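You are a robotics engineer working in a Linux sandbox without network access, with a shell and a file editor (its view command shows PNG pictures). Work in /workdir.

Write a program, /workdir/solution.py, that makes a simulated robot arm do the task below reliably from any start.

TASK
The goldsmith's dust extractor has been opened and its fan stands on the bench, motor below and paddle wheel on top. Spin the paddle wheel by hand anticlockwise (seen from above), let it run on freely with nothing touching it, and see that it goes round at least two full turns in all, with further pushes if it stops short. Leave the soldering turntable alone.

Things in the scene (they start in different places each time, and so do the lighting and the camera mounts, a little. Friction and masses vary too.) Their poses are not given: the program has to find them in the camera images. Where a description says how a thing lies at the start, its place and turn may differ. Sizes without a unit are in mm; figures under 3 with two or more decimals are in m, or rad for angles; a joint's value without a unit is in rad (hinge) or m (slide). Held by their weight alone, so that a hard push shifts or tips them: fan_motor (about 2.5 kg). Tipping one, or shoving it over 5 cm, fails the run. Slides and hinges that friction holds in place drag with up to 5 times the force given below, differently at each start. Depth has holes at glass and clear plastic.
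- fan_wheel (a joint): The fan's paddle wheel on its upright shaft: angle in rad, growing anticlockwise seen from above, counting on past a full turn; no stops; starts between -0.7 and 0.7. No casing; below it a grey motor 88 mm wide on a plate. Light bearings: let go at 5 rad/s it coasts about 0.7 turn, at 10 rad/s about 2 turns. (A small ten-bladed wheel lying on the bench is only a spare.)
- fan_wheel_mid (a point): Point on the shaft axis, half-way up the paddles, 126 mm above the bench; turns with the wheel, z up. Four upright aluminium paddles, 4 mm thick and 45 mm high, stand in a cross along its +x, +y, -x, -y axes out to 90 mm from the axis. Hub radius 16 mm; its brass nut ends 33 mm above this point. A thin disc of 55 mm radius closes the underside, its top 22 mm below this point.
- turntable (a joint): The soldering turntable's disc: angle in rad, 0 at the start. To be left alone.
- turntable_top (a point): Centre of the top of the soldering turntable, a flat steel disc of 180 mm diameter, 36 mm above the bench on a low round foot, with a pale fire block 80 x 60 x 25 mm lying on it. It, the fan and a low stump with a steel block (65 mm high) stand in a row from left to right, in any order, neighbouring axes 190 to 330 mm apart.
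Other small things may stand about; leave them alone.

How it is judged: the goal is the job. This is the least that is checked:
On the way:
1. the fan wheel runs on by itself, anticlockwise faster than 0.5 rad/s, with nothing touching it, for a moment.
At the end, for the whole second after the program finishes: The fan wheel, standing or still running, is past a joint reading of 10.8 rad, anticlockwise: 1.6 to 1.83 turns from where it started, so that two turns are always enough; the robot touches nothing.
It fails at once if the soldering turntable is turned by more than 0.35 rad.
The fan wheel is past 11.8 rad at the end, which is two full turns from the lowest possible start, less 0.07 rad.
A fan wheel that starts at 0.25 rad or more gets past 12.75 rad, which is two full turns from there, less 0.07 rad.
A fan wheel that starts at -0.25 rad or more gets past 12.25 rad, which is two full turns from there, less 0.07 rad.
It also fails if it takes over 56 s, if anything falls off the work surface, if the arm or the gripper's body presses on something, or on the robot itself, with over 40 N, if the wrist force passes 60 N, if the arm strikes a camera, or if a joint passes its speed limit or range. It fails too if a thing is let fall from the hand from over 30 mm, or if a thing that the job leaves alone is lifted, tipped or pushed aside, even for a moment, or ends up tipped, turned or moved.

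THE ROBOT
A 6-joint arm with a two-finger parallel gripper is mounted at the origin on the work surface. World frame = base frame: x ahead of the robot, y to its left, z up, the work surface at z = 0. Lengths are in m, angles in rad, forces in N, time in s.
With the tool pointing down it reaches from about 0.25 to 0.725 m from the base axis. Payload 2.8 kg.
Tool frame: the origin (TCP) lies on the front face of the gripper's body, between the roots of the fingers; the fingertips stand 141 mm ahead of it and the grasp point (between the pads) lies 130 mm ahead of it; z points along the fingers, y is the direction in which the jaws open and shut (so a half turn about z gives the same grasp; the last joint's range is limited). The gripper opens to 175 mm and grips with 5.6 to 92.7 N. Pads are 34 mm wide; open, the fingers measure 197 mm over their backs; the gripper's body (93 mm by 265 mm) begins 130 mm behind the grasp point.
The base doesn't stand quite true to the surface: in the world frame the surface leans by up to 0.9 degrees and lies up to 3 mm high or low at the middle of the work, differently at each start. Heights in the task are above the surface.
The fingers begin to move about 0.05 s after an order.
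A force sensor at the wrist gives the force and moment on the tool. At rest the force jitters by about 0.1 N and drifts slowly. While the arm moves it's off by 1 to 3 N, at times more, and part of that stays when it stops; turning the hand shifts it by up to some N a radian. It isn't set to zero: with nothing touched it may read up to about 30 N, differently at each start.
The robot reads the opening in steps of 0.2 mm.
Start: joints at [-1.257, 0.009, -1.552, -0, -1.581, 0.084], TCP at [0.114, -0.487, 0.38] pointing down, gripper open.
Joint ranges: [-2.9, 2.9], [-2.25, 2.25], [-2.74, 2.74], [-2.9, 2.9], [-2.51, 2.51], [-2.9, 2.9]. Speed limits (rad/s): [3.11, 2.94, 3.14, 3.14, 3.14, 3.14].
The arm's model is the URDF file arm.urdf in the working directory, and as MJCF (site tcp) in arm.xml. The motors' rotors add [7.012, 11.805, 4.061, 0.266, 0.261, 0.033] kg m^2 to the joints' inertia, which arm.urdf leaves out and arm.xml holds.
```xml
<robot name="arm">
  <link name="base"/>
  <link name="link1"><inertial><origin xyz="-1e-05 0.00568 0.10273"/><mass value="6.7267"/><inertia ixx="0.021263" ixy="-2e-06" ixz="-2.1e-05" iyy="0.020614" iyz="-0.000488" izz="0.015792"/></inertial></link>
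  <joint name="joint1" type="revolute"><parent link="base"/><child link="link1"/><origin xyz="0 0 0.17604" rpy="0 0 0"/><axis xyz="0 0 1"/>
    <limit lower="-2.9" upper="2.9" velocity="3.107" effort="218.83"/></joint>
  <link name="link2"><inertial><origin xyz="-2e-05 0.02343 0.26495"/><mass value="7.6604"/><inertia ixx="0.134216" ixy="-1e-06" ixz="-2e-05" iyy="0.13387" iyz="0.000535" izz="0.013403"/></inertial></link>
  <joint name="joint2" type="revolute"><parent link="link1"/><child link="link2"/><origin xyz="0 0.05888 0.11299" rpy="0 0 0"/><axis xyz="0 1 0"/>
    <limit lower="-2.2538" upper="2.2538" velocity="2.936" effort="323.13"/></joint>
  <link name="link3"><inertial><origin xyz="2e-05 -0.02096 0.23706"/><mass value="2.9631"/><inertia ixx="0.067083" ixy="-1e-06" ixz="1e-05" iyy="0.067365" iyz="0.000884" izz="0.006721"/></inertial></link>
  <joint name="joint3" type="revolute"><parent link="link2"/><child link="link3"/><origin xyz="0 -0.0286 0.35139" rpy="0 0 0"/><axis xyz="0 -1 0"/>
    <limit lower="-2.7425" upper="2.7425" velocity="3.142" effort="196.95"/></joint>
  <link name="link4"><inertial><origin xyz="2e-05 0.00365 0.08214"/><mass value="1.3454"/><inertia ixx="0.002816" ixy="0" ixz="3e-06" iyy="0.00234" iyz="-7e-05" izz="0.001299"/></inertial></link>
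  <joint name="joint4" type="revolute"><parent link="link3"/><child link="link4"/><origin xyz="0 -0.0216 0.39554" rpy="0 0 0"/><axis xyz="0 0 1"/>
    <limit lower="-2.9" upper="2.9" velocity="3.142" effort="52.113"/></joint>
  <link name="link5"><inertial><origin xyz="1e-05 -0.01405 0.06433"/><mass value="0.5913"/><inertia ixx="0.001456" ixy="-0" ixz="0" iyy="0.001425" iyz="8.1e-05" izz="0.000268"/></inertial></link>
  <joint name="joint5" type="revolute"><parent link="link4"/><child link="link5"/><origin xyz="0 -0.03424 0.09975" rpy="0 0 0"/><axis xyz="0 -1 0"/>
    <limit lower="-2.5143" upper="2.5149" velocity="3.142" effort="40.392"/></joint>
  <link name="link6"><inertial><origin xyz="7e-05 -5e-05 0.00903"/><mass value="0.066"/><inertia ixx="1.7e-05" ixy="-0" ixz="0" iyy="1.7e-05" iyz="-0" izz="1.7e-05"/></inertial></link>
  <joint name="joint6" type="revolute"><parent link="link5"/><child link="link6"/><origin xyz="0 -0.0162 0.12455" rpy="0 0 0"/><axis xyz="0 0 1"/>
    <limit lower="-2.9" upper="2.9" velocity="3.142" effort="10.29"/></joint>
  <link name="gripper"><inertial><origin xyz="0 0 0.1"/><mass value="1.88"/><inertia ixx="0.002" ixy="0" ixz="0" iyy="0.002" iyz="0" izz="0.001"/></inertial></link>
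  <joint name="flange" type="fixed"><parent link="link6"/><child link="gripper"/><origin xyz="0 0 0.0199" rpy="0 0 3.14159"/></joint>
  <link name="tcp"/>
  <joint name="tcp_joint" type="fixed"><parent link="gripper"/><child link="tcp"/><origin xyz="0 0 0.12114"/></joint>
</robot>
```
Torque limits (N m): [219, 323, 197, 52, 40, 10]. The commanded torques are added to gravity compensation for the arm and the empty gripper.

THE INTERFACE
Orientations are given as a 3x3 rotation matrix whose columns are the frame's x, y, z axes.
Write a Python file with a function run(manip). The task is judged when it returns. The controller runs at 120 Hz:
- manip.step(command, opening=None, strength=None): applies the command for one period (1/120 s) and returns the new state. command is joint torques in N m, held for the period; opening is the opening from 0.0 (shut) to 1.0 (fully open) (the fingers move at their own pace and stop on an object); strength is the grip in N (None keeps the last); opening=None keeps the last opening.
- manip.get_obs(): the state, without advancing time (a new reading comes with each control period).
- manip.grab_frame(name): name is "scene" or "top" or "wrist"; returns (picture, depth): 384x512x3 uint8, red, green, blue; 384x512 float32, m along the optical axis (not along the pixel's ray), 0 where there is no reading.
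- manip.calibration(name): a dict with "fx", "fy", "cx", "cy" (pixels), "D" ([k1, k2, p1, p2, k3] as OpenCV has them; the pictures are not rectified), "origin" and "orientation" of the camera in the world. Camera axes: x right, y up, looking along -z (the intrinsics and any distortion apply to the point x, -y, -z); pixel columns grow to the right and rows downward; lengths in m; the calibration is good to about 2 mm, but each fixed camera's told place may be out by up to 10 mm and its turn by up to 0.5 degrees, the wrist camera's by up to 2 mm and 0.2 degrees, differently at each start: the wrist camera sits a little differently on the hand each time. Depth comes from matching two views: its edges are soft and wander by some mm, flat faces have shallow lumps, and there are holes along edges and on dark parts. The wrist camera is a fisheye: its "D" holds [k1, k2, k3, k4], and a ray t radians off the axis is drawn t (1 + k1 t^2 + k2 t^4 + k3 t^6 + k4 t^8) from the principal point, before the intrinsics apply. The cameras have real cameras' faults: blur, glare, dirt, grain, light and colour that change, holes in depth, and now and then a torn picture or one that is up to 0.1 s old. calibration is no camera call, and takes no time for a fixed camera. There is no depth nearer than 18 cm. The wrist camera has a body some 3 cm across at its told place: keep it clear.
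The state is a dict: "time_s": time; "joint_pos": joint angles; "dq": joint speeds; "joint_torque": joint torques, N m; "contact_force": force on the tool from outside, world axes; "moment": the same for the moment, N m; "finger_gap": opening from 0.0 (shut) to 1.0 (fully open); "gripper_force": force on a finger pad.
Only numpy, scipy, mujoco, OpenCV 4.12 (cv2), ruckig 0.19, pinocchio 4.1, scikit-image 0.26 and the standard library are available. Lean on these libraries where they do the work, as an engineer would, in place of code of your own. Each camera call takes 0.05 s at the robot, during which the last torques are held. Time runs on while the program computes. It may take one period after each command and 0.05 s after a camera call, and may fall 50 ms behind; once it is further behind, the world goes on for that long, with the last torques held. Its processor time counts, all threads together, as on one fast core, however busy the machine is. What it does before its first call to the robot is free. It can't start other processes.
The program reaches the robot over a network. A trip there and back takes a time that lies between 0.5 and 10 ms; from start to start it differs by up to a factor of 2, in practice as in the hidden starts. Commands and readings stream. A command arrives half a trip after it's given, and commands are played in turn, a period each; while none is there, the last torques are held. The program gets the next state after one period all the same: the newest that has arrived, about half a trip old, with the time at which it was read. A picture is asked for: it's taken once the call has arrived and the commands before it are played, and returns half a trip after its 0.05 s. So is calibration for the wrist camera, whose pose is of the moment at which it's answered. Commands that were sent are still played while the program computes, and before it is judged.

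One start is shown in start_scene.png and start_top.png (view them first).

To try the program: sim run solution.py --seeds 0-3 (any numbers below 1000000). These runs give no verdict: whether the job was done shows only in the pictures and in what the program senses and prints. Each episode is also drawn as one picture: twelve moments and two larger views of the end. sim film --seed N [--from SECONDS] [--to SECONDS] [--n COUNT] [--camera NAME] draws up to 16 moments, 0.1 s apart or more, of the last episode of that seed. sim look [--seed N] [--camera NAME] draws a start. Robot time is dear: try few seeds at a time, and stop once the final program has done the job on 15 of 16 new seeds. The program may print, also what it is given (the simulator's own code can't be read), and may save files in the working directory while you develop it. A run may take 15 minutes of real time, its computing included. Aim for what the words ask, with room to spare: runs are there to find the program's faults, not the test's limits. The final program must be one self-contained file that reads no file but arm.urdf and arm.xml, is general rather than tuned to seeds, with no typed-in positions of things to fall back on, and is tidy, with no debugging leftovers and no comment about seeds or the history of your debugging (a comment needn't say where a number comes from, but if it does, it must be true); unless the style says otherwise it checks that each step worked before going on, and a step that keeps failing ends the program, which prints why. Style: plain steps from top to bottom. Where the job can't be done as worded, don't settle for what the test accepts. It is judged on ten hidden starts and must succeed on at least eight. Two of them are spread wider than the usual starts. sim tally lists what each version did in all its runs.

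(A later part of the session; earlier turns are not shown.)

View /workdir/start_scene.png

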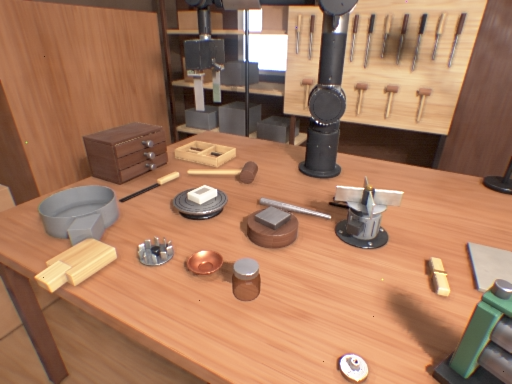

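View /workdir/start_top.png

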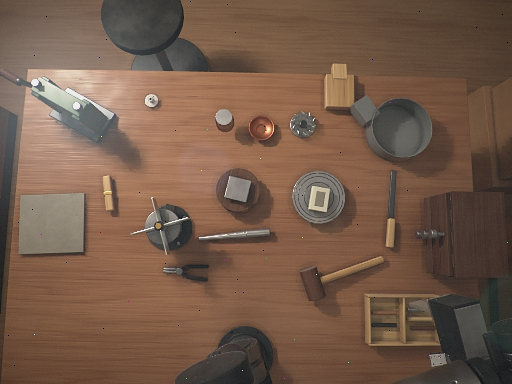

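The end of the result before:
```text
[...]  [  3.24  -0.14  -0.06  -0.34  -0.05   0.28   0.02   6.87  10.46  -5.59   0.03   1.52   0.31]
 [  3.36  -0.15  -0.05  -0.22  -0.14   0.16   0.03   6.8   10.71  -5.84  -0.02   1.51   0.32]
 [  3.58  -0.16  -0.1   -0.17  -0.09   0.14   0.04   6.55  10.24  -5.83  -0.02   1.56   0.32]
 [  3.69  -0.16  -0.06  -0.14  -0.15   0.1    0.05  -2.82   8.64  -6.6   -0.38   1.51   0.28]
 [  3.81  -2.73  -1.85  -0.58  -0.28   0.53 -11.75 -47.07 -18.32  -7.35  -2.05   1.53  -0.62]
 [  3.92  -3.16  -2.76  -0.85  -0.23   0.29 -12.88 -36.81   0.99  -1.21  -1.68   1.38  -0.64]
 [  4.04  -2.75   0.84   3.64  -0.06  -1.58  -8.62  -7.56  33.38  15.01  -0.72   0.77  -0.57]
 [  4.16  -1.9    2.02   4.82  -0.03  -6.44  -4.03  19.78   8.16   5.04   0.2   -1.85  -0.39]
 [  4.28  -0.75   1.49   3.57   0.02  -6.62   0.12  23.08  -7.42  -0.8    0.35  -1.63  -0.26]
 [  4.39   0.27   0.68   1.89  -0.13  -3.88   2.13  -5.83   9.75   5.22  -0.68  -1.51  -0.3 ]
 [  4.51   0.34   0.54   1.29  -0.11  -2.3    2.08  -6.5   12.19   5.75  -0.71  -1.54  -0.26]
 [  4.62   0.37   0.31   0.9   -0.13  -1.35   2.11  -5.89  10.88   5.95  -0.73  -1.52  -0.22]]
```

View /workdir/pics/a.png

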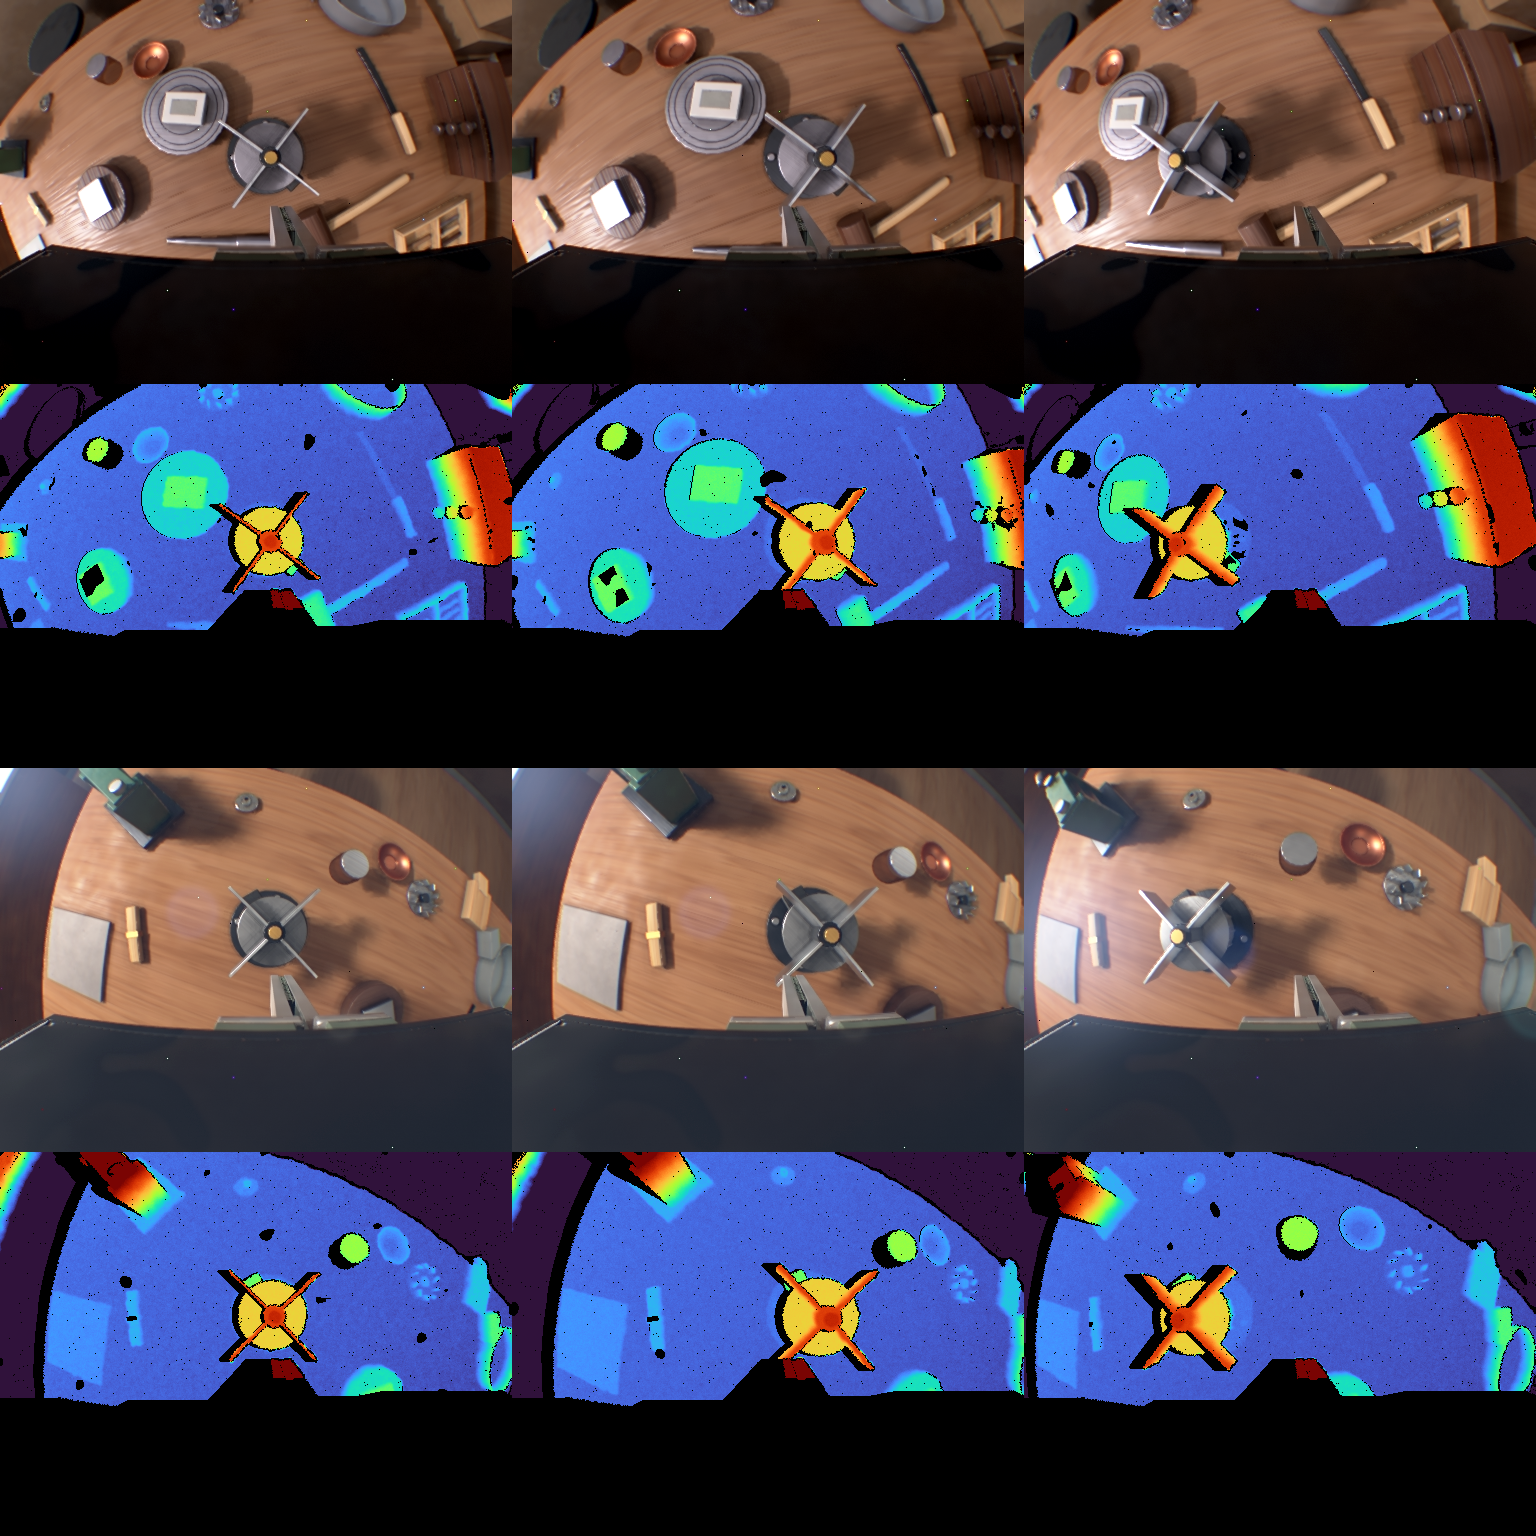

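```bash
cd /workdir; cat > solution.py <<'E'
"""Spin the fan's paddle wheel anticlockwise with the shut fingers and count its turns.

The fixed cameras find the fan and the wrist camera measures the wheel. The fingers sweep
along a straight line past the shaft, drive one paddle ahead of them and leave the wheel.
The wrist camera then follows the coasting wheel. Pushes are repeated until enough turns
have been counted.
"""
import cv2
import mujoco
import numpy as np
import ruckig
from scipy.optimize import least_squares

DT = 1 / 120
QUARTER = np.pi / 2
TURN = 2 * np.pi

# The job
TURNS_WANTED = 2.5          # two turns, and a reserve against miscounted paddles
LAST_PUSH_TIME = 46.0       # no push is begun later than this
LAST_WATCH_TIME = 53.0
MAX_FAILURES = 3

# The robot
FINGER_LENGTH = 0.141
FINGER_HALF_WIDTH = 0.017
FINGER_HALF_THICKNESS = 0.011
SPEED_LIMITS = np.array([3.11, 2.94, 3.14, 3.14, 3.14, 3.14])
TORQUE_LIMITS = np.array([219, 323, 197, 52, 40, 10])
BANDWIDTH = np.array([22, 22, 22, 30, 30, 35])      # rad/s
SOFT_BANDWIDTH = 6          # stable while torques are held through camera calls
FORCE_GUARD = 18.0          # N

# Fingertip heights above the bench. The paddles span 0.104 to 0.149; the nut ends at 0.159.
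LOOK_HEIGHT = 0.24
TRAVEL_HEIGHT = 0.19
PUSH_HEIGHT = 0.124

# The stroke: a line that passes the shaft at STROKE_OFFSET. Places along it, and the
# paddle's angle, are counted from where it comes nearest to the shaft.
PADDLE_RADIUS = 0.09
STROKE_OFFSET = 0.072
STROKE_START = -0.085
STROKE_END = 0.135
STROKE_SPEED = 0.40
PADDLE_START = -0.5


class StepFailed(Exception):
    """A step did not work; the message says why."""


# ---------------------------------------------------------------- motion

def profile(start, goal, speed, acceleration, jerk, start_velocity=None):
    """Jerk-limited motion that ends at rest on the goal, one row per control period."""
    size = len(start)
    request = ruckig.InputParameter(size)
    request.current_position, request.target_position = list(start), list(goal)
    if start_velocity is not None:
        request.current_velocity = list(start_velocity)
    request.max_velocity = [speed] * size
    request.max_acceleration = [acceleration] * size
    request.max_jerk = [jerk] * size
    request.synchronization = ruckig.Synchronization.Phase
    motion = ruckig.Trajectory(size)
    ruckig.Ruckig(size).calculate(request, motion)
    times = np.arange(0, motion.duration + 3 * DT, DT)
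    return np.array([motion.at_time(min(t, motion.duration))[0] for t in times])


class Arm:
    """Kinematics and computed-torque control, with the fingers kept shut."""

    def __init__(self, manip):
        self.manip = manip
        self.model = mujoco.MjModel.from_xml_path("arm.xml")
        self.model.opt.gravity[:] = 0       # the robot compensates gravity itself
        self.data = mujoco.MjData(self.model)
        self.obs = manip.get_obs()
        self.target = np.array(self.obs["joint_pos"])
        self.integral = np.zeros(6)

    @property
    def time(self):
        return self.obs["time_s"]

    def tip_pose(self, q):
        self.data.qpos[:] = q
        mujoco.mj_kinematics(self.model, self.data)
        rotation = self.data.site_xmat[0].reshape(3, 3).copy()
        return self.data.site_xpos[0] + FINGER_LENGTH * rotation[:, 2], rotation

    def solve(self, tip, yaw, q):
        """Joints near q for fingertips at tip, pointing down, with the tool's x axis at yaw."""
        cos, sin = np.cos(yaw), np.sin(yaw)
        wanted = np.array([[cos, sin, 0], [sin, -cos, 0], [0, 0, -1]])
        jacobian = np.zeros((6, 6))
        for _ in range(40):
            place, rotation = self.tip_pose(q)
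            error = np.concatenate([tip - place, cv2.Rodrigues(wanted @ rotation.T)[0].ravel()])
            if np.abs(error).max() < 1e-6 and np.all(np.abs(q) < self.model.jnt_range[:, 1] - 0.15):
                return q
            mujoco.mj_comPos(self.model, self.data)
            mujoco.mj_jac(self.model, self.data, jacobian[:3], jacobian[3:], place,
                          self.model.site_bodyid[0])
            change = np.linalg.solve(jacobian.T @ jacobian + 1e-6 * np.eye(6), jacobian.T @ error)
            q = q + change / max(1, np.abs(change).max() / 0.3)
        raise StepFailed(f"the fingertips cannot reach {np.round(tip, 3)}")

    def command(self, acceleration):
        self.data.qpos[:] = self.obs["joint_pos"]
        self.data.qvel[:] = self.obs["dq"]
        self.data.qacc[:] = acceleration
        mujoco.mj_inverse(self.model, self.data)
        torque = np.clip(self.data.qfrc_inverse, -TORQUE_LIMITS, TORQUE_LIMITS)
        self.obs = self.manip.step(torque, opening=0.0, strength=30)

    def follow(self, path, guarded=True):
        """Track a joint path; if guarded, give up when the hand meets something firm."""
        velocities = np.gradient(path, DT, axis=0)
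        accelerations = np.gradient(velocities, DT, axis=0)
        self.hold()
        free_force = np.array(self.obs["contact_force"])
        force = np.zeros(3)
        for q, velocity, acceleration in zip(path, velocities, accelerations):
            self.target = q
            error = q - self.obs["joint_pos"]
            self.integral = np.clip(self.integral + 0.12 * BANDWIDTH**3 * error * DT, -15, 15)
            self.command(acceleration + BANDWIDTH**2 * error + self.integral
                         + 1.6 * BANDWIDTH * (velocity - self.obs["dq"]))
            force += 0.3 * (self.obs["contact_force"] - free_force - force)
            if guarded and np.linalg.norm(force) > FORCE_GUARD:
                raise StepFailed(f"the hand met {np.linalg.norm(force):.0f} N")

    def move(self, q, guarded=True):
        self.follow(profile(self.target, q, 1.2, 3.0, 15.0), guarded)

    def lift(self, z):
        """Brake from whatever the arm is doing and raise the fingertips to z."""
        q = np.array(self.obs["joint_pos"])
        tip, rotation = self.tip_pose(q)
        above = self.solve(np.array([tip[0], tip[1], max(z, tip[2])]),
                           np.arctan2(rotation[1, 0], rotation[0, 0]), q)
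        self.follow(profile(q, above, 2.0, 8.0, 100.0, self.obs["dq"]), guarded=False)

    def hold(self, periods=1):
        """Hold the place softly, with torques that are safe to leave on."""
        self.integral[:] = 0
        self.obs = self.manip.get_obs()
        for _ in range(periods):
            self.command(SOFT_BANDWIDTH**2 * (self.target - self.obs["joint_pos"])
                         - SOFT_BANDWIDTH * self.obs["dq"])


# ---------------------------------------------------------------- seeing

def pixel_rays(calibration, fisheye):
    """For every second row and column, the camera-frame point at unit depth."""
    matrix = np.array([[calibration["fx"], 0, calibration["cx"]],
                       [0, calibration["fy"], calibration["cy"]], [0, 0, 1]])
    pixels = np.dstack(np.meshgrid(np.arange(0.0, 512, 2), np.arange(0.0, 384, 2)))
    undistort = cv2.fisheye.undistortPoints if fisheye else cv2.undistortPoints
    x, y = undistort(pixels.reshape(-1, 1, 2), matrix, np.array(calibration["D"])).reshape(-1, 2).T
    return np.column_stack([x, -y, -np.ones_like(x)])


def depth_points(depth, rays, origin, orientation):
    depth = depth[::2, ::2].ravel()
    seen = depth > 0
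    return (rays[seen] * depth[seen, None]) @ np.transpose(orientation) + origin


def fixed_camera_points(manip, name):
    calibration = manip.calibration(name)
    return depth_points(manip.grab_frame(name)[1], pixel_rays(calibration, fisheye=False),
                        calibration["origin"], calibration["orientation"])


class WristCamera:
    """Point clouds from the wrist camera, placed by the arm's joint readings."""

    def __init__(self, arm):
        self.arm = arm
        calibration = arm.manip.calibration("wrist")
        tip, rotation = arm.tip_pose(arm.obs["joint_pos"])
        self.offset = rotation.T @ (calibration["origin"] - tip)
        self.mount = rotation.T @ calibration["orientation"]
        self.rays = pixel_rays(calibration, fisheye=True)

    def points(self):
        self.arm.hold()
        tip, rotation = self.arm.tip_pose(self.arm.obs["joint_pos"])
        return depth_points(self.arm.manip.grab_frame("wrist")[1], self.rays,
                            tip + rotation @ self.offset, rotation @ self.mount)


def fit_bench(points):
    """The bench as (a, b, c) in z = a x + b y + c."""
    reach = np.hypot(points[:, 0], points[:, 1])
    points = points[(reach > 0.2) & (reach < 0.85) & (np.abs(points[:, 2]) < 0.05)]
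    if len(points) < 1000:
        raise StepFailed("too little of the bench is visible")
    terms = np.column_stack([points[:, :2], np.ones(len(points))])
    plane = np.array([0, 0, np.median(points[:, 2])])
    for tolerance in (0.015, 0.008, 0.005):
        near = np.abs(terms @ plane - points[:, 2]) < tolerance
        plane = np.linalg.lstsq(terms[near], points[near, 2], rcond=None)[0]
    return plane


def levelled(points, bench):
    """The points with z replaced by their height above the bench."""
    return np.column_stack([points[:, :2], points[:, 2] - points[:, :2] @ bench[:2] - bench[2]])


def find_fan(points):
    """The place, in levelled points, of a wheel-high disc with nothing that high round it."""
    cell = 0.01
    xs, ys = np.arange(0.0, 1.0, cell), np.arange(-0.9, 0.9, cell)
    radius = cell * np.hypot(*np.mgrid[-15:16, -15:16])

    def share_filled(some, shape):
        filled = np.histogram2d(some[:, 0], some[:, 1], [xs, ys])[0] > 0
        return cv2.filter2D(filled.astype(float), -1, shape / shape.sum())

    high = points[(points[:, 2] > 0.085) & (points[:, 2] < 0.4)]
    wheel_high = high[high[:, 2] < 0.175]
    score = (share_filled(wheel_high, radius < 0.055)
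             - 3 * share_filled(high, (radius > 0.105) & (radius < 0.145)))
    score[np.hypot(xs[:-1, None], ys[None, :-1]) > 0.9] = 0
    row, column = np.unravel_index(score.argmax(), score.shape)
    if score[row, column] < 0.35:
        raise StepFailed("nothing in view looks like the fan")
    near = np.linalg.norm(wheel_high[:, :2] - [xs[row], ys[column]], axis=1) < 0.075
    return wheel_high[near, :2].mean(axis=0)


def wrap(angle, lowest):
    """The angle, give or take quarter turns, that lies in the quarter turn from lowest on."""
    return (angle - lowest) % QUARTER + lowest


def fit_wheel(points, guess):
    """(shaft xy, paddle angle) of the cross of paddles near guess in levelled points, or None."""
    points = points[(points[:, 2] > 0.118) & (points[:, 2] < 0.155)]
    places = points[:, 0] + 1j * points[:, 1]
    places = places[np.abs(places - complex(*guess)) < 0.125]
    if len(places) < 60:
        return None

    def in_wheel_frame(pose):
        return (places - complex(pose[0], pose[1])) * np.exp(-1j * pose[2])

    def off_paddle(pose):
        local = in_wheel_frame(pose)
        across = np.where(np.abs(local.real) > np.abs(local.imag), local.imag, local.real)
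        return across * (np.abs(local) > 0.028)     # the hub says nothing about the paddles

    spokes = places - complex(*guess)
    angle = np.angle(np.sum(spokes**4 / np.abs(spokes)**2)) / 4
    pose = least_squares(off_paddle, [*guess, angle], loss="soft_l1", f_scale=0.003,
                         x_scale=[1, 1, 15], max_nfev=15).x
    local = in_wheel_frame(pose)
    outer = np.abs(local) > 0.035
    on_paddle = outer & (np.abs(off_paddle(pose)) < 0.007) & (np.abs(local) < PADDLE_RADIUS + 0.008)
    paddles = np.round(np.angle(local[on_paddle]) / QUARTER).astype(int) % 4
    if on_paddle.sum() < 0.7 * outer.sum() or np.sum(np.bincount(paddles) >= 6) < 3:
        return None
    return pose[:2], pose[2]


def measure_wheel(camera, bench, guess):
    """(shaft xy, paddle angle) of the standing wheel, from two pictures that agree."""
    last = None
    for _ in range(10):
        fit = fit_wheel(levelled(camera.points(), bench), guess)
        if fit is None:
            continue
        if (last is not None and np.linalg.norm(fit[0] - last[0]) < 0.003
                and abs(wrap(fit[1] - last[1], -QUARTER / 2)) < 0.03):
            return fit
        last, guess = fit, fit[0]
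    raise StepFailed("the wrist camera does not show a standing paddle wheel")


# ---------------------------------------------------------------- pushing and counting

def stroke_tips(shaft, yaw, bench):
    """Fingertip places, one per period, and the period in which the paddle leaves them."""
    along = profile([STROKE_START], [STROKE_END], STROKE_SPEED, 2.5, 25.0)[:, 0]
    release = np.searchsorted(along, -FINGER_HALF_THICKNESS)
    rise_from = np.searchsorted(along, 0.03)
    rise = np.clip((np.arange(len(along)) - rise_from) / (len(along) - 3 - rise_from), 0, 1)
    height = PUSH_HEIGHT + (TRAVEL_HEIGHT - PUSH_HEIGHT) * (rise - np.sin(TURN * rise) / TURN)
    inward = np.array([np.cos(yaw), np.sin(yaw)])
    forward = np.array([np.sin(yaw), -np.cos(yaw)])
    places = shaft - STROKE_OFFSET * inward + along[:, None] * forward
    return np.column_stack([places, height + bench @ [*shaft, 1]]), release


def plan_stroke(arm, shaft, angle, bench, obstacles):
    """Choose the paddle that is handiest to push; give the joints above the stroke's start,
    the stroke's joint path and the period in which the paddle leaves the fingers."""
    bearing = np.arctan2(shaft[1], shaft[0])
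    obstacles = obstacles[np.linalg.norm(obstacles[:, :2] - shaft, axis=1) > PADDLE_RADIUS + 0.04]
    options = []
    for side in (-1, 0, 1):
        yaw = wrap(angle - PADDLE_START, bearing - QUARTER / 2) + side * QUARTER
        tips, release = stroke_tips(shaft, yaw, bench)
        reach = np.linalg.norm(tips[:, :2], axis=1)
        awkward = max(0, 0.33 - reach.min(), reach.max() - 0.68) + 0.02 * abs(yaw - bearing)
        gaps = np.linalg.norm(obstacles[:, None, :2] - tips[::8, :2], axis=2).min(axis=1)
        needed = np.where(obstacles[:, 2] > PUSH_HEIGHT + FINGER_LENGTH - 0.03, 0.16, 0.05)
        if np.sum(gaps < needed) < 5:
            options.append((awkward, yaw, tips, release))
    for _, yaw, tips, release in sorted(options, key=lambda option: option[0]):
        try:
            path = [arm.solve(tips[0] + [0, 0, TRAVEL_HEIGHT - PUSH_HEIGHT], yaw, arm.target)]
            for tip in tips:
                path.append(arm.solve(tip, yaw, path[-1]))
        except StepFailed:
            continue
        above, stroke = path[0], np.array(path[1:])
        if np.all(np.abs(np.diff(stroke, axis=0)) / DT < 0.75 * SPEED_LIMITS):
            return above, stroke, release
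    raise StepFailed("no paddle can be pushed with a clear stroke within reach")


def watch_wheel(camera, bench, shaft):
    """Follow the wheel until it stands; give the times and the unwrapped paddle angles."""
    times, angles, misses = [], [], 0
    while camera.arm.time < LAST_WATCH_TIME:
        fit = fit_wheel(levelled(camera.points(), bench), shaft)
        if fit is None:
            misses += 1
            if misses > 15:
                raise StepFailed("the wrist camera lost sight of the wheel")
            continue
        misses = 0
        # An old picture shows a step back. A step too long to tell counts a quarter short.
        times.append(camera.arm.time)
        angles.append(wrap(fit[1], max(angles[-2:]) - 0.5) if angles else fit[1])
        if len(angles) >= 7 and np.ptp(angles[-7:]) < 0.03:
            break
    if len(angles) < 2:
        raise StepFailed("time ran out before the wheel was seen")
    return np.array(times), np.array(angles)


def count_turning(start_angle, release_time, times, angles):
    """How far one push turned the wheel, and its speed when first seen running free.

    The pictures give the angle only up to quarter turns. How many of those went by before
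    the first picture follows from tracing the coasting back to the release. If too little
    coasting was seen for that, the smallest number is taken.
    """
    unseen, speed = wrap(angles[0] - start_angle, -0.2), 0.0
    early = (times < times[0] + 1.0) & (angles < angles[-1] - 0.05)
    if early.sum() >= 5:
        since, seen = times[early] - times[0], angles[early] - angles[0]
        offset, speed, drag = least_squares(
            lambda p: p[0] + p[1] * since - p[2] * since**2 / 2 - seen, [0, 5, 3],
            bounds=([-1, 0, 0], [1, 15, 15]), loss="soft_l1", f_scale=0.03).x
        gap = times[0] - release_time
        traced = -PADDLE_START + speed * gap + drag * gap**2 / 2 - offset
        unseen = max(unseen, wrap(unseen, traced - 0.65 * QUARTER))
    elif angles[-1] - angles[0] > 0.1:
        speed = np.max(np.diff(angles) / np.diff(times))
    return unseen + angles[-1] - angles[0], speed


# ---------------------------------------------------------------- the job

def survey(manip):
    """The fan's rough place, and the points tall enough to be in the hand's way."""
    for name in ("top", "top", "scene", "scene"):
        try:
            points = fixed_camera_points(manip, name)
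            points = levelled(points, fit_bench(points))
            return find_fan(points), points[(points[:, 2] > 0.095) & (points[:, 2] < 0.33)]
        except StepFailed as failure:
            reason = failure
    raise reason


def spin_wheel(arm):
    camera = WristCamera(arm)

    # 1. Find the fan with the fixed cameras.
    shaft, obstacles = survey(arm.manip)
    hand = arm.tip_pose(arm.target)[0]
    obstacles = obstacles[np.linalg.norm(obstacles[:, :2] - hand[:2], axis=1) > 0.14]

    # 2. Shut the fingers, go above the fan, and measure the bench and the wheel from close by.
    bearing = np.arctan2(shaft[1], shaft[0])
    look_from = shaft * (1 - STROKE_OFFSET / np.linalg.norm(shaft))
    arm.move(arm.solve(np.array([*look_from, LOOK_HEIGHT]), bearing, arm.target))
    arm.hold(periods=24)
    if arm.obs["finger_gap"] > 0.05:
        raise StepFailed("the fingers did not shut")
    bench = np.median([fit_bench(camera.points()) for _ in range(3)], axis=0)
    shaft, angle = measure_wheel(camera, bench, shaft)
    print(f"fan at {np.round(shaft, 3)}")

    # 3. Push a paddle, watch the wheel run on, and repeat until it has gone round enough.
    turned, failures = 0.0, 0
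    while turned < TURNS_WANTED * TURN:
        if arm.time > LAST_PUSH_TIME:
            raise StepFailed(f"time ran out after {turned / TURN:.2f} turns")
        try:
            shaft, angle = measure_wheel(camera, bench, shaft)
            above, stroke, release = plan_stroke(arm, shaft, angle, bench, obstacles)
            arm.move(above)
            arm.move(stroke[0])
            release_time = arm.time + (release + 1) * DT
            arm.follow(stroke)
            times, angles = watch_wheel(camera, bench, shaft)
            gain, speed = count_turning(angle, release_time, times, angles)
            turned += gain
            print(f"push: seen running free at {speed:.1f} rad/s, {gain / TURN:.2f} turns, "
                  f"{turned / TURN:.2f} in all")
            if speed < 0.5:
                raise StepFailed("the wheel was not seen running on after the push")
        except StepFailed as failure:
            failures += 1
            if failures == MAX_FAILURES:
                raise
            print(f"trying again: {failure}")
            arm.lift(TRAVEL_HEIGHT + bench @ [*shaft, 1])
            watch_wheel(camera, bench, shaft)
    print(f"done: the wheel went round {turned / TURN:.2f} turns")


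def run(manip):
    arm = Arm(manip)
    try:
        spin_wheel(arm)
    except StepFailed as failure:
        print(f"stopped: {failure}")
    arm.lift(LOOK_HEIGHT)
    arm.hold(periods=24)
E
cat > dev/off.py <<'E'
import sys;sys.path.insert(0,'.')
from solution import *
import pickle,glob,time
np.set_printoptions(suppress=True,linewidth=200,precision=4)
class M:
    def get_obs(s): return {'joint_pos':np.array([-1.257, 0.009, -1.552, -0, -1.581, 0.084]),'time_s':0}
arm=Arm(M())
for f in sorted(glob.glob('data/start*'))+sorted(glob.glob('data/t1*')):
    d=pickle.load(open(f,'rb'))
    for n in ['scene','top']:
        c=d[n][0];t=time.time();P=depth_points(d[n][1][0][1],pixel_rays(c,False),c['origin'],c['orientation']);P=levelled(P,fit_bench(P));s=find_fan(P)
        m=(P[:,0]>.6)&(P[:,0]<.9)&(P[:,1]>.35)&(P[:,1]<.8)&(P[:,2]>.1)
        print(n,s,time.time()-t,'mill',P[m].min(0),P[m].max(0))
    for c,fr,o in d.get('views',[]):
        for im,dep in fr:
            r=pixel_rays(c,True);P=depth_points(dep,r,c['origin'],c['orientation']);b=fit_bench(P);t=time.time();P=levelled(P,b);w=fit_wheel(P,s);t=time.time()-t
            rr=np.linalg.norm(P[:,:2]-w[0],axis=1)
            print('  ',b,b@[*s,1],w,round(t,4),'disc',np.median(P[(rr>.03)&(rr<.05)&(P[:,2]<.115),2]))
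obs=P[:0]
for x,y in [(.3,0),(.35,0),(.38,.3),(.45,-.35),(.7,0),(.72,.35),(.7,-.4)]:
    arm.target=arm.solve(np.array([x*.9,y*.9,.24]),np.arctan2(y,x),M().get_obs()['joint_pos']);out=[]
    for a in np.arange(0,1.57,.2):
        t=time.time()
        try:
            ab,st,rel=plan_stroke(arm,np.array([x,y]),a,np.zeros(3),obs);out.append((round(np.abs(np.diff(st,axis=0)).max()*120,1).item(),round(st[0,5],1).item(),round(time.time()-t,3)))
        except StepFailed as e: out.append('X')
    print(x,y,out)
print(len(st),rel)
E
python dev/off.py
```

```text
scene [0.6195 0.2221] 0.017595529556274414 mill [0.7209 0.488  0.1003] [0.8103 0.5577 0.2014]
top [0.6192 0.2095] 0.01379704475402832 mill [0.7376 0.4895 0.1008] [0.889  0.7583 0.2066]
scene [ 0.4526 -0.1599] 0.012714862823486328 mill [0.7409 0.4837 0.1   ] [0.8166 0.5487 0.2   ]
top [ 0.4309 -0.1519] 0.01341390609741211 mill [0.7232 0.4999 0.1014] [0.8782 0.7836 0.2073]
scene [ 0.4737 -0.1575] 0.013117313385009766 mill [0.736  0.4861 0.1002] [0.8125 0.5539 0.2026]
top [ 0.4566 -0.1713] 0.012604475021362305 mill [0.729 0.483 0.1  ] [0.8805 0.7559 0.2061]
scene [ 0.6627 -0.0789] 0.012520313262939453 mill [0.6494 0.4816 0.1   ] [0.8176 0.5699 0.2008]
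top [ 0.6587 -0.0793] 0.012830257415771484 mill [0.7407 0.483  0.1001] [0.8929 0.7486 0.2064]
scene [ 0.4707 -0.1532] 0.013056278228759766 mill [0.7173 0.4862 0.1   ] [0.8101 0.5544 0.201 ]
top [ 0.4566 -0.1713] 0.013234853744506836 mill [0.729 0.483 0.1  ] [0.8805 0.7559 0.2061]
   [ 0.0144  0.0052 -0.0059] -0.00018072992604294038 (array([ 0.4605, -0.1653]), np.float64(0.5770523963781864)) 0.0103 disc 0.10300131567216901
   [ 0.0143  0.0053 -0.0058] -0.0001666470080090611 (array([ 0.46  , -0.1653]), np.float64(0.5757366058723997)) 0.0025 disc 0.10295570220043554
   [ 0.0144  0.0052 -0.006 ] -0.00028166641626914055 (array([ 0.4608, -0.1639]), np.float64(0.5746504669588286)) 0.0029 disc 0.10290867306892294
   [ 0.0144  0.0052 -0.0059] -0.00022058730687511859 (array([ 0.461 , -0.1638]), np.float64(0.5719499279395335)) 0.0028 disc 0.10297907056630815
   [ 0.0143  0.0054 -0.0057] -7.907797532602338e-05 (array([ 0.4596, -0.1678]), np.float64(0.5747659110063102)) 0.0024 disc 0.10266333976591194
   [ 0.0142  0.0054 -0.0057] -0.00015388244140098276 (array([ 0.4596, -0.1675]), np.float64(0.5745809277987628)) 0.0024 disc 0.10283679473814526
scene [0.6237 0.2165] 0.011903762817382812 mill [0.7094 0.4875 0.1001] [0.8112 0.5578 0.2023]
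top [0.6192 0.2095] 0.012450218200683594 mill [0.7376 0.4895 0.1008] [0.889  0.7583 0.2066]
   [ 0.0036  0.0085 -0.0021] 0.0018740478498153108 (array([0.6112, 0.2086]), np.float64(-0.469205146441802)) 0.0023 disc 0.1034293541201918
   [ 0.0037  0.0088 -0.0023] 0.0018526475011237027 (array([0.6111, 0.2086]), np.float64(-0.47072643866975616)) 0.0022 disc 0.10352907765867772
   [ 0.0035  0.0087 -0.0018] 0.0021910804868027437 (array([0.6105, 0.2092]), np.float64(-0.46732342136825)) 0.0023 disc 0.10343191020500646
   [ 0.0035  0.0086 -0.0018] 0.002202371190427324 (array([0.6105, 0.2094]), np.float64(-0.4680261566427997)) 0.0027 disc 0.10346048876134564
   [ 0.0037  0.0085 -0.0023] 0.0017598931281295593 (array([0.6118, 0.2064]), np.float64(-0.4683240798930958)) 0.0025 disc 0.10330599905379872
   [ 0.0039  0.0086 -0.0025] 0.0016976434677231774 (array([0.6119, 0.2064]), np.float64(-0.4690645308210382)) 0.0022 disc 0.10315567949485359
0.3 0 [(1.4, -2.3, 0.01), (1.3, -2.5, 0.009), (1.5, -0.7, 0.016), (1.3, 2.2, 0.009), (1.8, 0.8, 0.009), (1.8, 0.6, 0.009), (1.8, 0.4, 0.009), (1.4, -2.1, 0.009)]
0.35 0 [(1.4, -2.3, 0.009), (1.3, -2.5, 0.009), (1.4, -0.7, 0.017), (1.1, 2.2, 0.009), (1.5, 0.7, 0.009), (1.5, 0.5, 0.009), (1.5, 0.3, 0.009), (1.5, -2.1, 0.009)]
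0.38 0.3 [(1.0, 0.5, 0.009), (1.0, 0.3, 0.009), (1.0, 0.0, 0.009), (1.2, -0.2, 0.009), (1.3, -0.5, 0.009), (1.0, 1.0, 0.009), (0.9, 0.9, 0.009), (1.0, 0.7, 0.009)]
0.45 -0.35 [(0.8, 0.7, 0.009), (0.8, 0.5, 0.009), (0.8, 0.3, 0.009), (1.0, 0.0, 0.009), (1.2, -0.2, 0.01), (1.4, -0.4, 0.009), (1.0, 1.0, 0.009), (0.8, 0.9, 0.009)]
0.7 0 [(1.7, -0.4, 0.009), (1.5, 1.1, 0.009), (1.2, 0.9, 0.009), (0.9, 0.7, 0.009), (0.6, 0.5, 0.009), (0.7, 0.3, 0.009), (1.0, 0.1, 0.009), (1.4, -0.2, 0.009)]
0.72 0.35 [(1.2, 0.1, 0.009), (2.1, -0.1, 0.009), 'X', 'X', 'X', (1.6, 0.7, 0.009), (1.0, 0.5, 0.009), (0.7, 0.3, 0.009)]
0.7 -0.4 ['X', (1.1, 0.5, 0.009), (0.7, 0.3, 0.009), (1.3, 0.1, 0.009), 'X', 'X', 'X', 'X']
101 38
```

```bash
cd /workdir; cat > dev/wrap.py <<'E'

_run=run;_count=count_turning;_command=Arm.command;_fit=fit_wheel
LOG={'push':[],'arm':[],'fit':[]}
def count_turning(*a):
    r=_count(*a);LOG['push'].append((a,r));return r
def command(self,acc):
    LOG['arm'].append(np.r_[self.time,self.target,self.obs['joint_pos'],self.obs['contact_force']]);_command(self,acc)
Arm.command=command
def fit_wheel(p,g):
    r=_fit(p,g);LOG['fit'].append((LOG['arm'][-1][0],r,p[(np.linalg.norm(p[:,:2]-g,axis=1)<.15)&(p[:,2]>.08)].astype('f4')));return r
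def run(manip):
    import pickle,time
    _run(manip)
    pickle.dump(LOG,open(f'/workdir/data/run_{time.time_ns()}.pkl','wb'))
E
cat > dev/an.py <<'E'
import pickle,glob,sys,numpy as np
np.set_printoptions(suppress=True,linewidth=220,precision=2)
for f in sorted(glob.glob('data/run*'))[-int(sys.argv[1]):]:
    L=pickle.load(open(f,'rb'));A=np.array(L['arm'])
    ok=[x[1][0] for x in L['fit'] if x[1] is not None]
    print(f,'fits',len(ok),'of',len(L['fit']),'shaft mm',ok[0]*1e3,ok[-1]*1e3,'spread',np.ptp(ok,axis=0)*1e3)
    for (a0,tr,t,a),r in L['push']:
        print(' start',round(a0,2),'gap',round(t[0]-tr,2),'gain',np.array(r),'unseen',round(r[0]-(a[-1]-a[0]),2))
        print('  dt',np.diff(t)[:8]*1e3,'da',np.diff(a))
        m=(A[:,0]>tr-.33)&(A[:,0]<tr+.5);F=A[m,13:16]-A[m,13:16][0];print('  F',np.linalg.norm(F,axis=1)[::3].round(1),'err',np.abs(A[m,1:7]-A[m,7:13]).max(0)*1e3)
E
cat solution.py dev/wrap.py > dev/w.py; sim run dev/w.py --seeds 0-1; python dev/an.py 2
```

```text
seed 0: ran (15.47 s)
  peaks (forces smoothed over 0.04 s; joint_speed as a share of its limit): {'wrist_N': 6.58, 'joint_speed': 0.39}
  printed:
    fan at [ 0.656 -0.08 ]
    push: seen running free at 5.7 rad/s, 1.73 turns, 1.73 in all
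    push: seen running free at 5.6 rad/s, 1.72 turns, 3.45 in all
    done: the wheel went round 3.45 turns
seed 1: ran (14.47 s)
  peaks (forces smoothed over 0.04 s; joint_speed as a share of its limit): {'wrist_N': 6.91, 'joint_speed': 0.39}
  printed:
    fan at [ 0.439 -0.167]
    push: seen running free at 5.3 rad/s, 1.45 turns, 1.45 in all
    push: seen running free at 5.4 rad/s, 1.46 turns, 2.91 in all
    done: the wheel went round 2.91 turns
seed 0 drawn, picture: /workdir/pics/film_8_0.png
seed 1 drawn, picture: /workdir/pics/film_8_1.png
2 run
data/run_1799213878373583534.pkl fits 88 of 88 shaft mm [ 438.86 -166.82] [ 438.25 -169.85] spread [1.11 3.53]
 start 0.44 gap 0.53 gain [9.13 5.34] unseen 3.95
  dt [58.4 58.3 66.7 58.3 58.3 58.4 58.3 58.3] da [ 0.31  0.34  0.29  0.28  0.26  0.25  0.24  0.23  0.22  0.24  0.2   0.19  0.18  0.17  0.16  0.15  0.16  0.14  0.13  0.12  0.11  0.1   0.09  0.09  0.1   0.07  0.06  0.06  0.05  0.05  0.04  0.03  0.03  0.02  0.01  0.01
  0.    0.   -0.   -0.  ]
  F [ 0.   0.2  2.   3.5  4.5  6.7  5.6  5.1  3.5 17.6  2.5  2.2  1.9  2.   1.3  3.5  1.4  2.6  2.7  1.5  3.   1.8  5.   3.4  3.   3.   5.1  6.9  6.4  7.7  6.   4.1  2.5] err [2.14 1.83 3.78 0.95 3.09 7.65]
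 start 0.15 gap 0.53 gain [9.16 5.38] unseen 3.99
  dt [58.3 58.3 58.4 58.3 66.7 58.3 58.3 58.4] da [ 0.31  0.3   0.29  0.32  0.27  0.25  0.24  0.23  0.22  0.21  0.2   0.22  0.18  0.17  0.16  0.15  0.14  0.14  0.12  0.14  0.11  0.1   0.09  0.08  0.08  0.07  0.07  0.06  0.05  0.04  0.04  0.03  0.02  0.02  0.02  0.01
  0.    0.   -0.    0.  ]
  F [ 0.   0.4  1.5  3.4  4.5  5.7  5.4  4.4  3.2 16.7  3.6  1.2  1.7  1.4  4.5  2.3  1.7  1.7  2.   2.5  4.1  4.5  4.9  3.   4.2  4.4  3.4  5.6  6.3  6.7  5.2  4.7  2.2] err [1.93 2.05 3.81 1.37 3.56 7.36]
data/run_1799213885051794160.pkl fits 108 of 108 shaft mm [655.18 -80.36] [654.17 -83.83] spread [1.67 3.75]
 start 0.72 gap 0.53 gain [10.85  5.66] unseen 4.03
  dt [58.3 58.3 58.4 66.6 58.4 58.3 58.3 58.4] da [ 0.33  0.32  0.36  0.3   0.28  0.28  0.27  0.27  0.25  0.24  0.23  0.26  0.22  0.21  0.2   0.19  0.18  0.17  0.17  0.18  0.15  0.14  0.14  0.13  0.12  0.12  0.11  0.12  0.09  0.09  0.08  0.08  0.07  0.07  0.06  0.06
  0.06  0.05  0.04  0.04  0.03  0.02  0.02  0.02  0.01  0.01  0.    0.   -0.01  0.  ]
  F [ 0.   0.6  1.9  3.1  4.1  5.8  2.4  2.5  2.  12.1  3.1  2.3  0.6  0.7  1.6  1.8  2.6  2.5  1.7  5.4  6.7  6.5  6.7  6.9  4.7  2.6  3.7  6.8  9.6  8.4  6.7  4.8  2. ] err [1.85 1.91 4.06 1.25 8.43 7.07]
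 start 0.58 gap 0.53 gain [10.81  5.57] unseen 4.1
  dt [66.7 58.3 58.3 58.4 58.3 58.3 58.4 58.3] da [ 0.33  0.32  0.31  0.29  0.28  0.28  0.26  0.3   0.24  0.24  0.23  0.22  0.21  0.21  0.2   0.19  0.21  0.17  0.16  0.16  0.15  0.14  0.13  0.13  0.14  0.12  0.11  0.11  0.09  0.09  0.08  0.08  0.08  0.07  0.06  0.05
  0.05  0.04  0.04  0.04  0.03  0.02  0.02  0.01  0.01  0.01 -0.   -0.    0.    0.  ]
  F [0.  0.2 2.1 3.7 5.3 5.2 4.9 6.3 5.3 8.8 4.6 3.  2.6 2.6 1.3 3.1 3.  2.9 3.  4.3 6.9 6.8 4.9 3.8 5.7 5.8 3.8 5.9 5.7 5.9 6.3 4.5 2.4] err [1.71 1.94 4.09 1.99 8.28 7.24]
```

View /workdir/pics/film_8_1.png

```bash
cd /workdir; python - <<'E'
import pickle,glob,numpy as np
np.set_printoptions(suppress=True,linewidth=220,precision=1)
for f in sorted(glob.glob('data/run*')):
    L=pickle.load(open(f,'rb'));A=np.array(L['arm'])
    for (a0,tr,t,a),r in L['push']:
        m=(A[:,0]>tr-.33)&(A[:,0]<tr+.55);F=A[m,13:16]-A[m,13:16][0]
        f_=np.zeros(3);o=[]
        for x in F: f_+=.3*(x-f_);o.append(np.linalg.norm(f_))
        print(tr,max(o),np.linalg.norm(F,axis=1)[20:55])
E
sim film --seed 1 --from 3.2 --to 4.7 --n 16 --camera wrist
```

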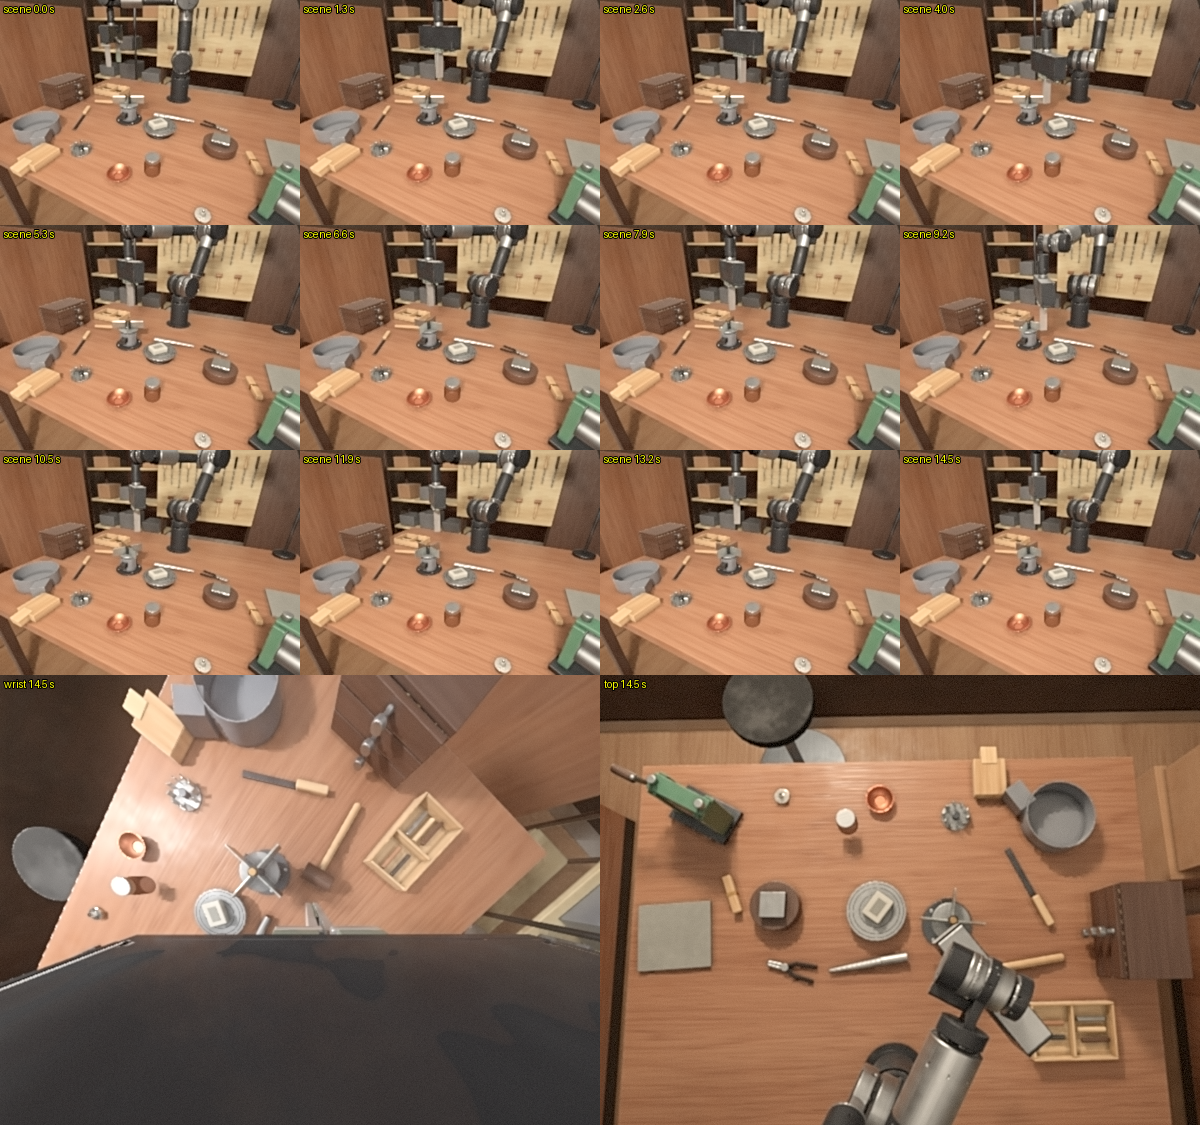

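```text
4.25 8.358490947077565 [ 5.6  5.1  5.5  5.1  3.5  4.5  4.7 17.6  8.3  1.2  2.5  2.5  1.1  2.2  1.5  1.   1.9  2.   1.   2.   2.1  2.5  1.3  7.9  2.   3.5  3.5  2.8  1.4  2.3  2.2  2.6  4.2  4.3  2.7]
9.658299999999999 7.054377389391686 [ 4.7  4.4  4.1  3.4  3.2  3.6  3.7 16.7  5.7  2.7  3.6  3.4  2.1  1.2  1.8  1.6  1.7  1.8  1.3  1.4  1.5  5.9  4.5  2.4  2.8  2.3  1.3  2.1  1.7  1.5  1.1  1.7  1.9  1.8  2. ]
4.3083 7.979805586399546 [ 3.8  2.5  2.2  2.3  2.   2.6  7.3 12.1  4.7  2.6  3.1  1.1  1.1  2.3  3.1  2.   0.6  0.7  1.8  0.7  0.5 10.4  1.6  1.8  3.7  1.8  2.7  2.7  2.6  2.3  2.1  2.5  2.1  2.2  1.7]
10.066699999999999 7.99688212488379 [ 6.3  6.3  5.7  5.4  5.3  4.  16.5  8.8  3.3  2.4  4.6  5.2  3.7  3.   3.8  4.5  2.6  2.3  2.3  2.6 12.6  3.1  1.3  3.   2.5  3.1  2.3  3.5  3.   3.6  3.8  2.9  2.4  2.4  3. ]
picture: /workdir/pics/part_0_1.png
```

View /workdir/pics/part_0_1.png

```bash
cd /workdir; sim film --seed 1 --from 3.9 --to 5.4 --n 16 --camera wrist
```

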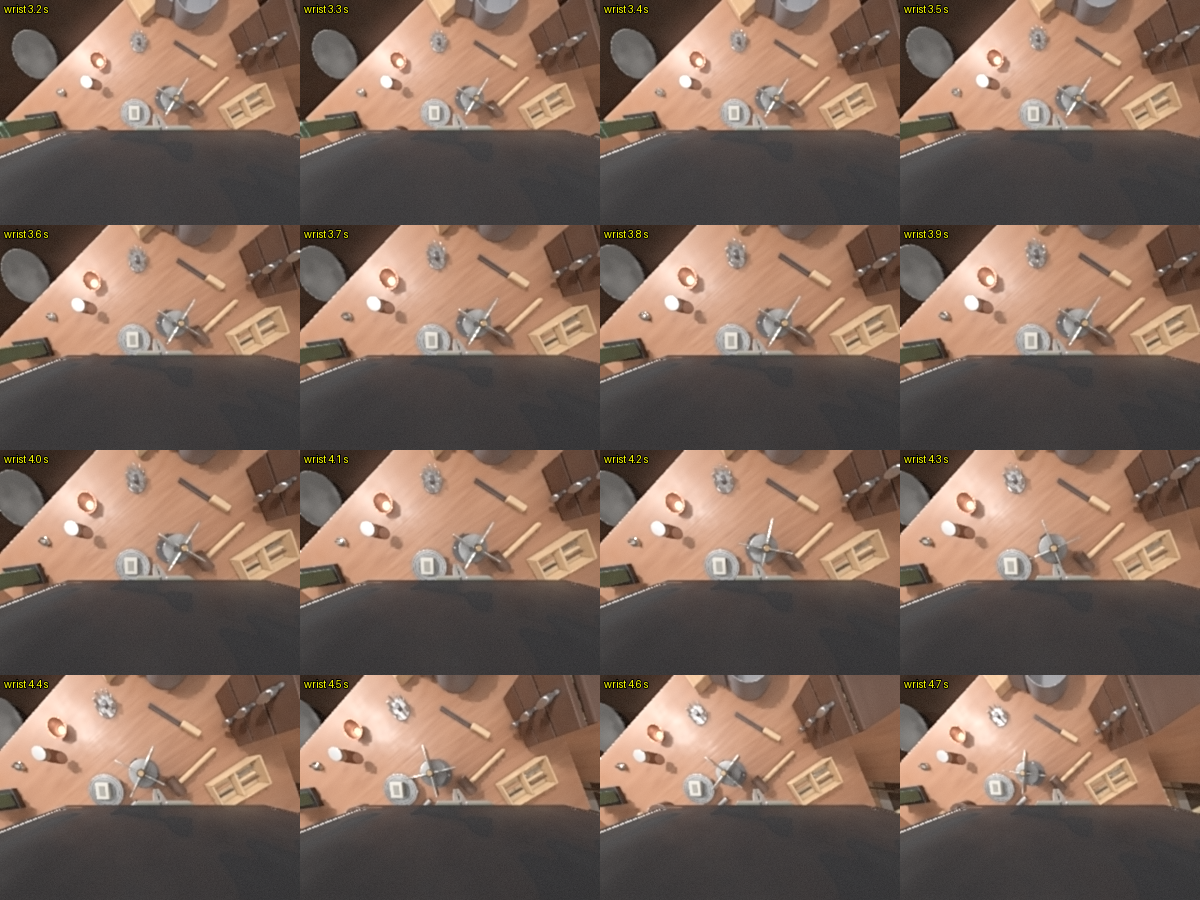

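```text
picture: /workdir/pics/part_1_1.png
```

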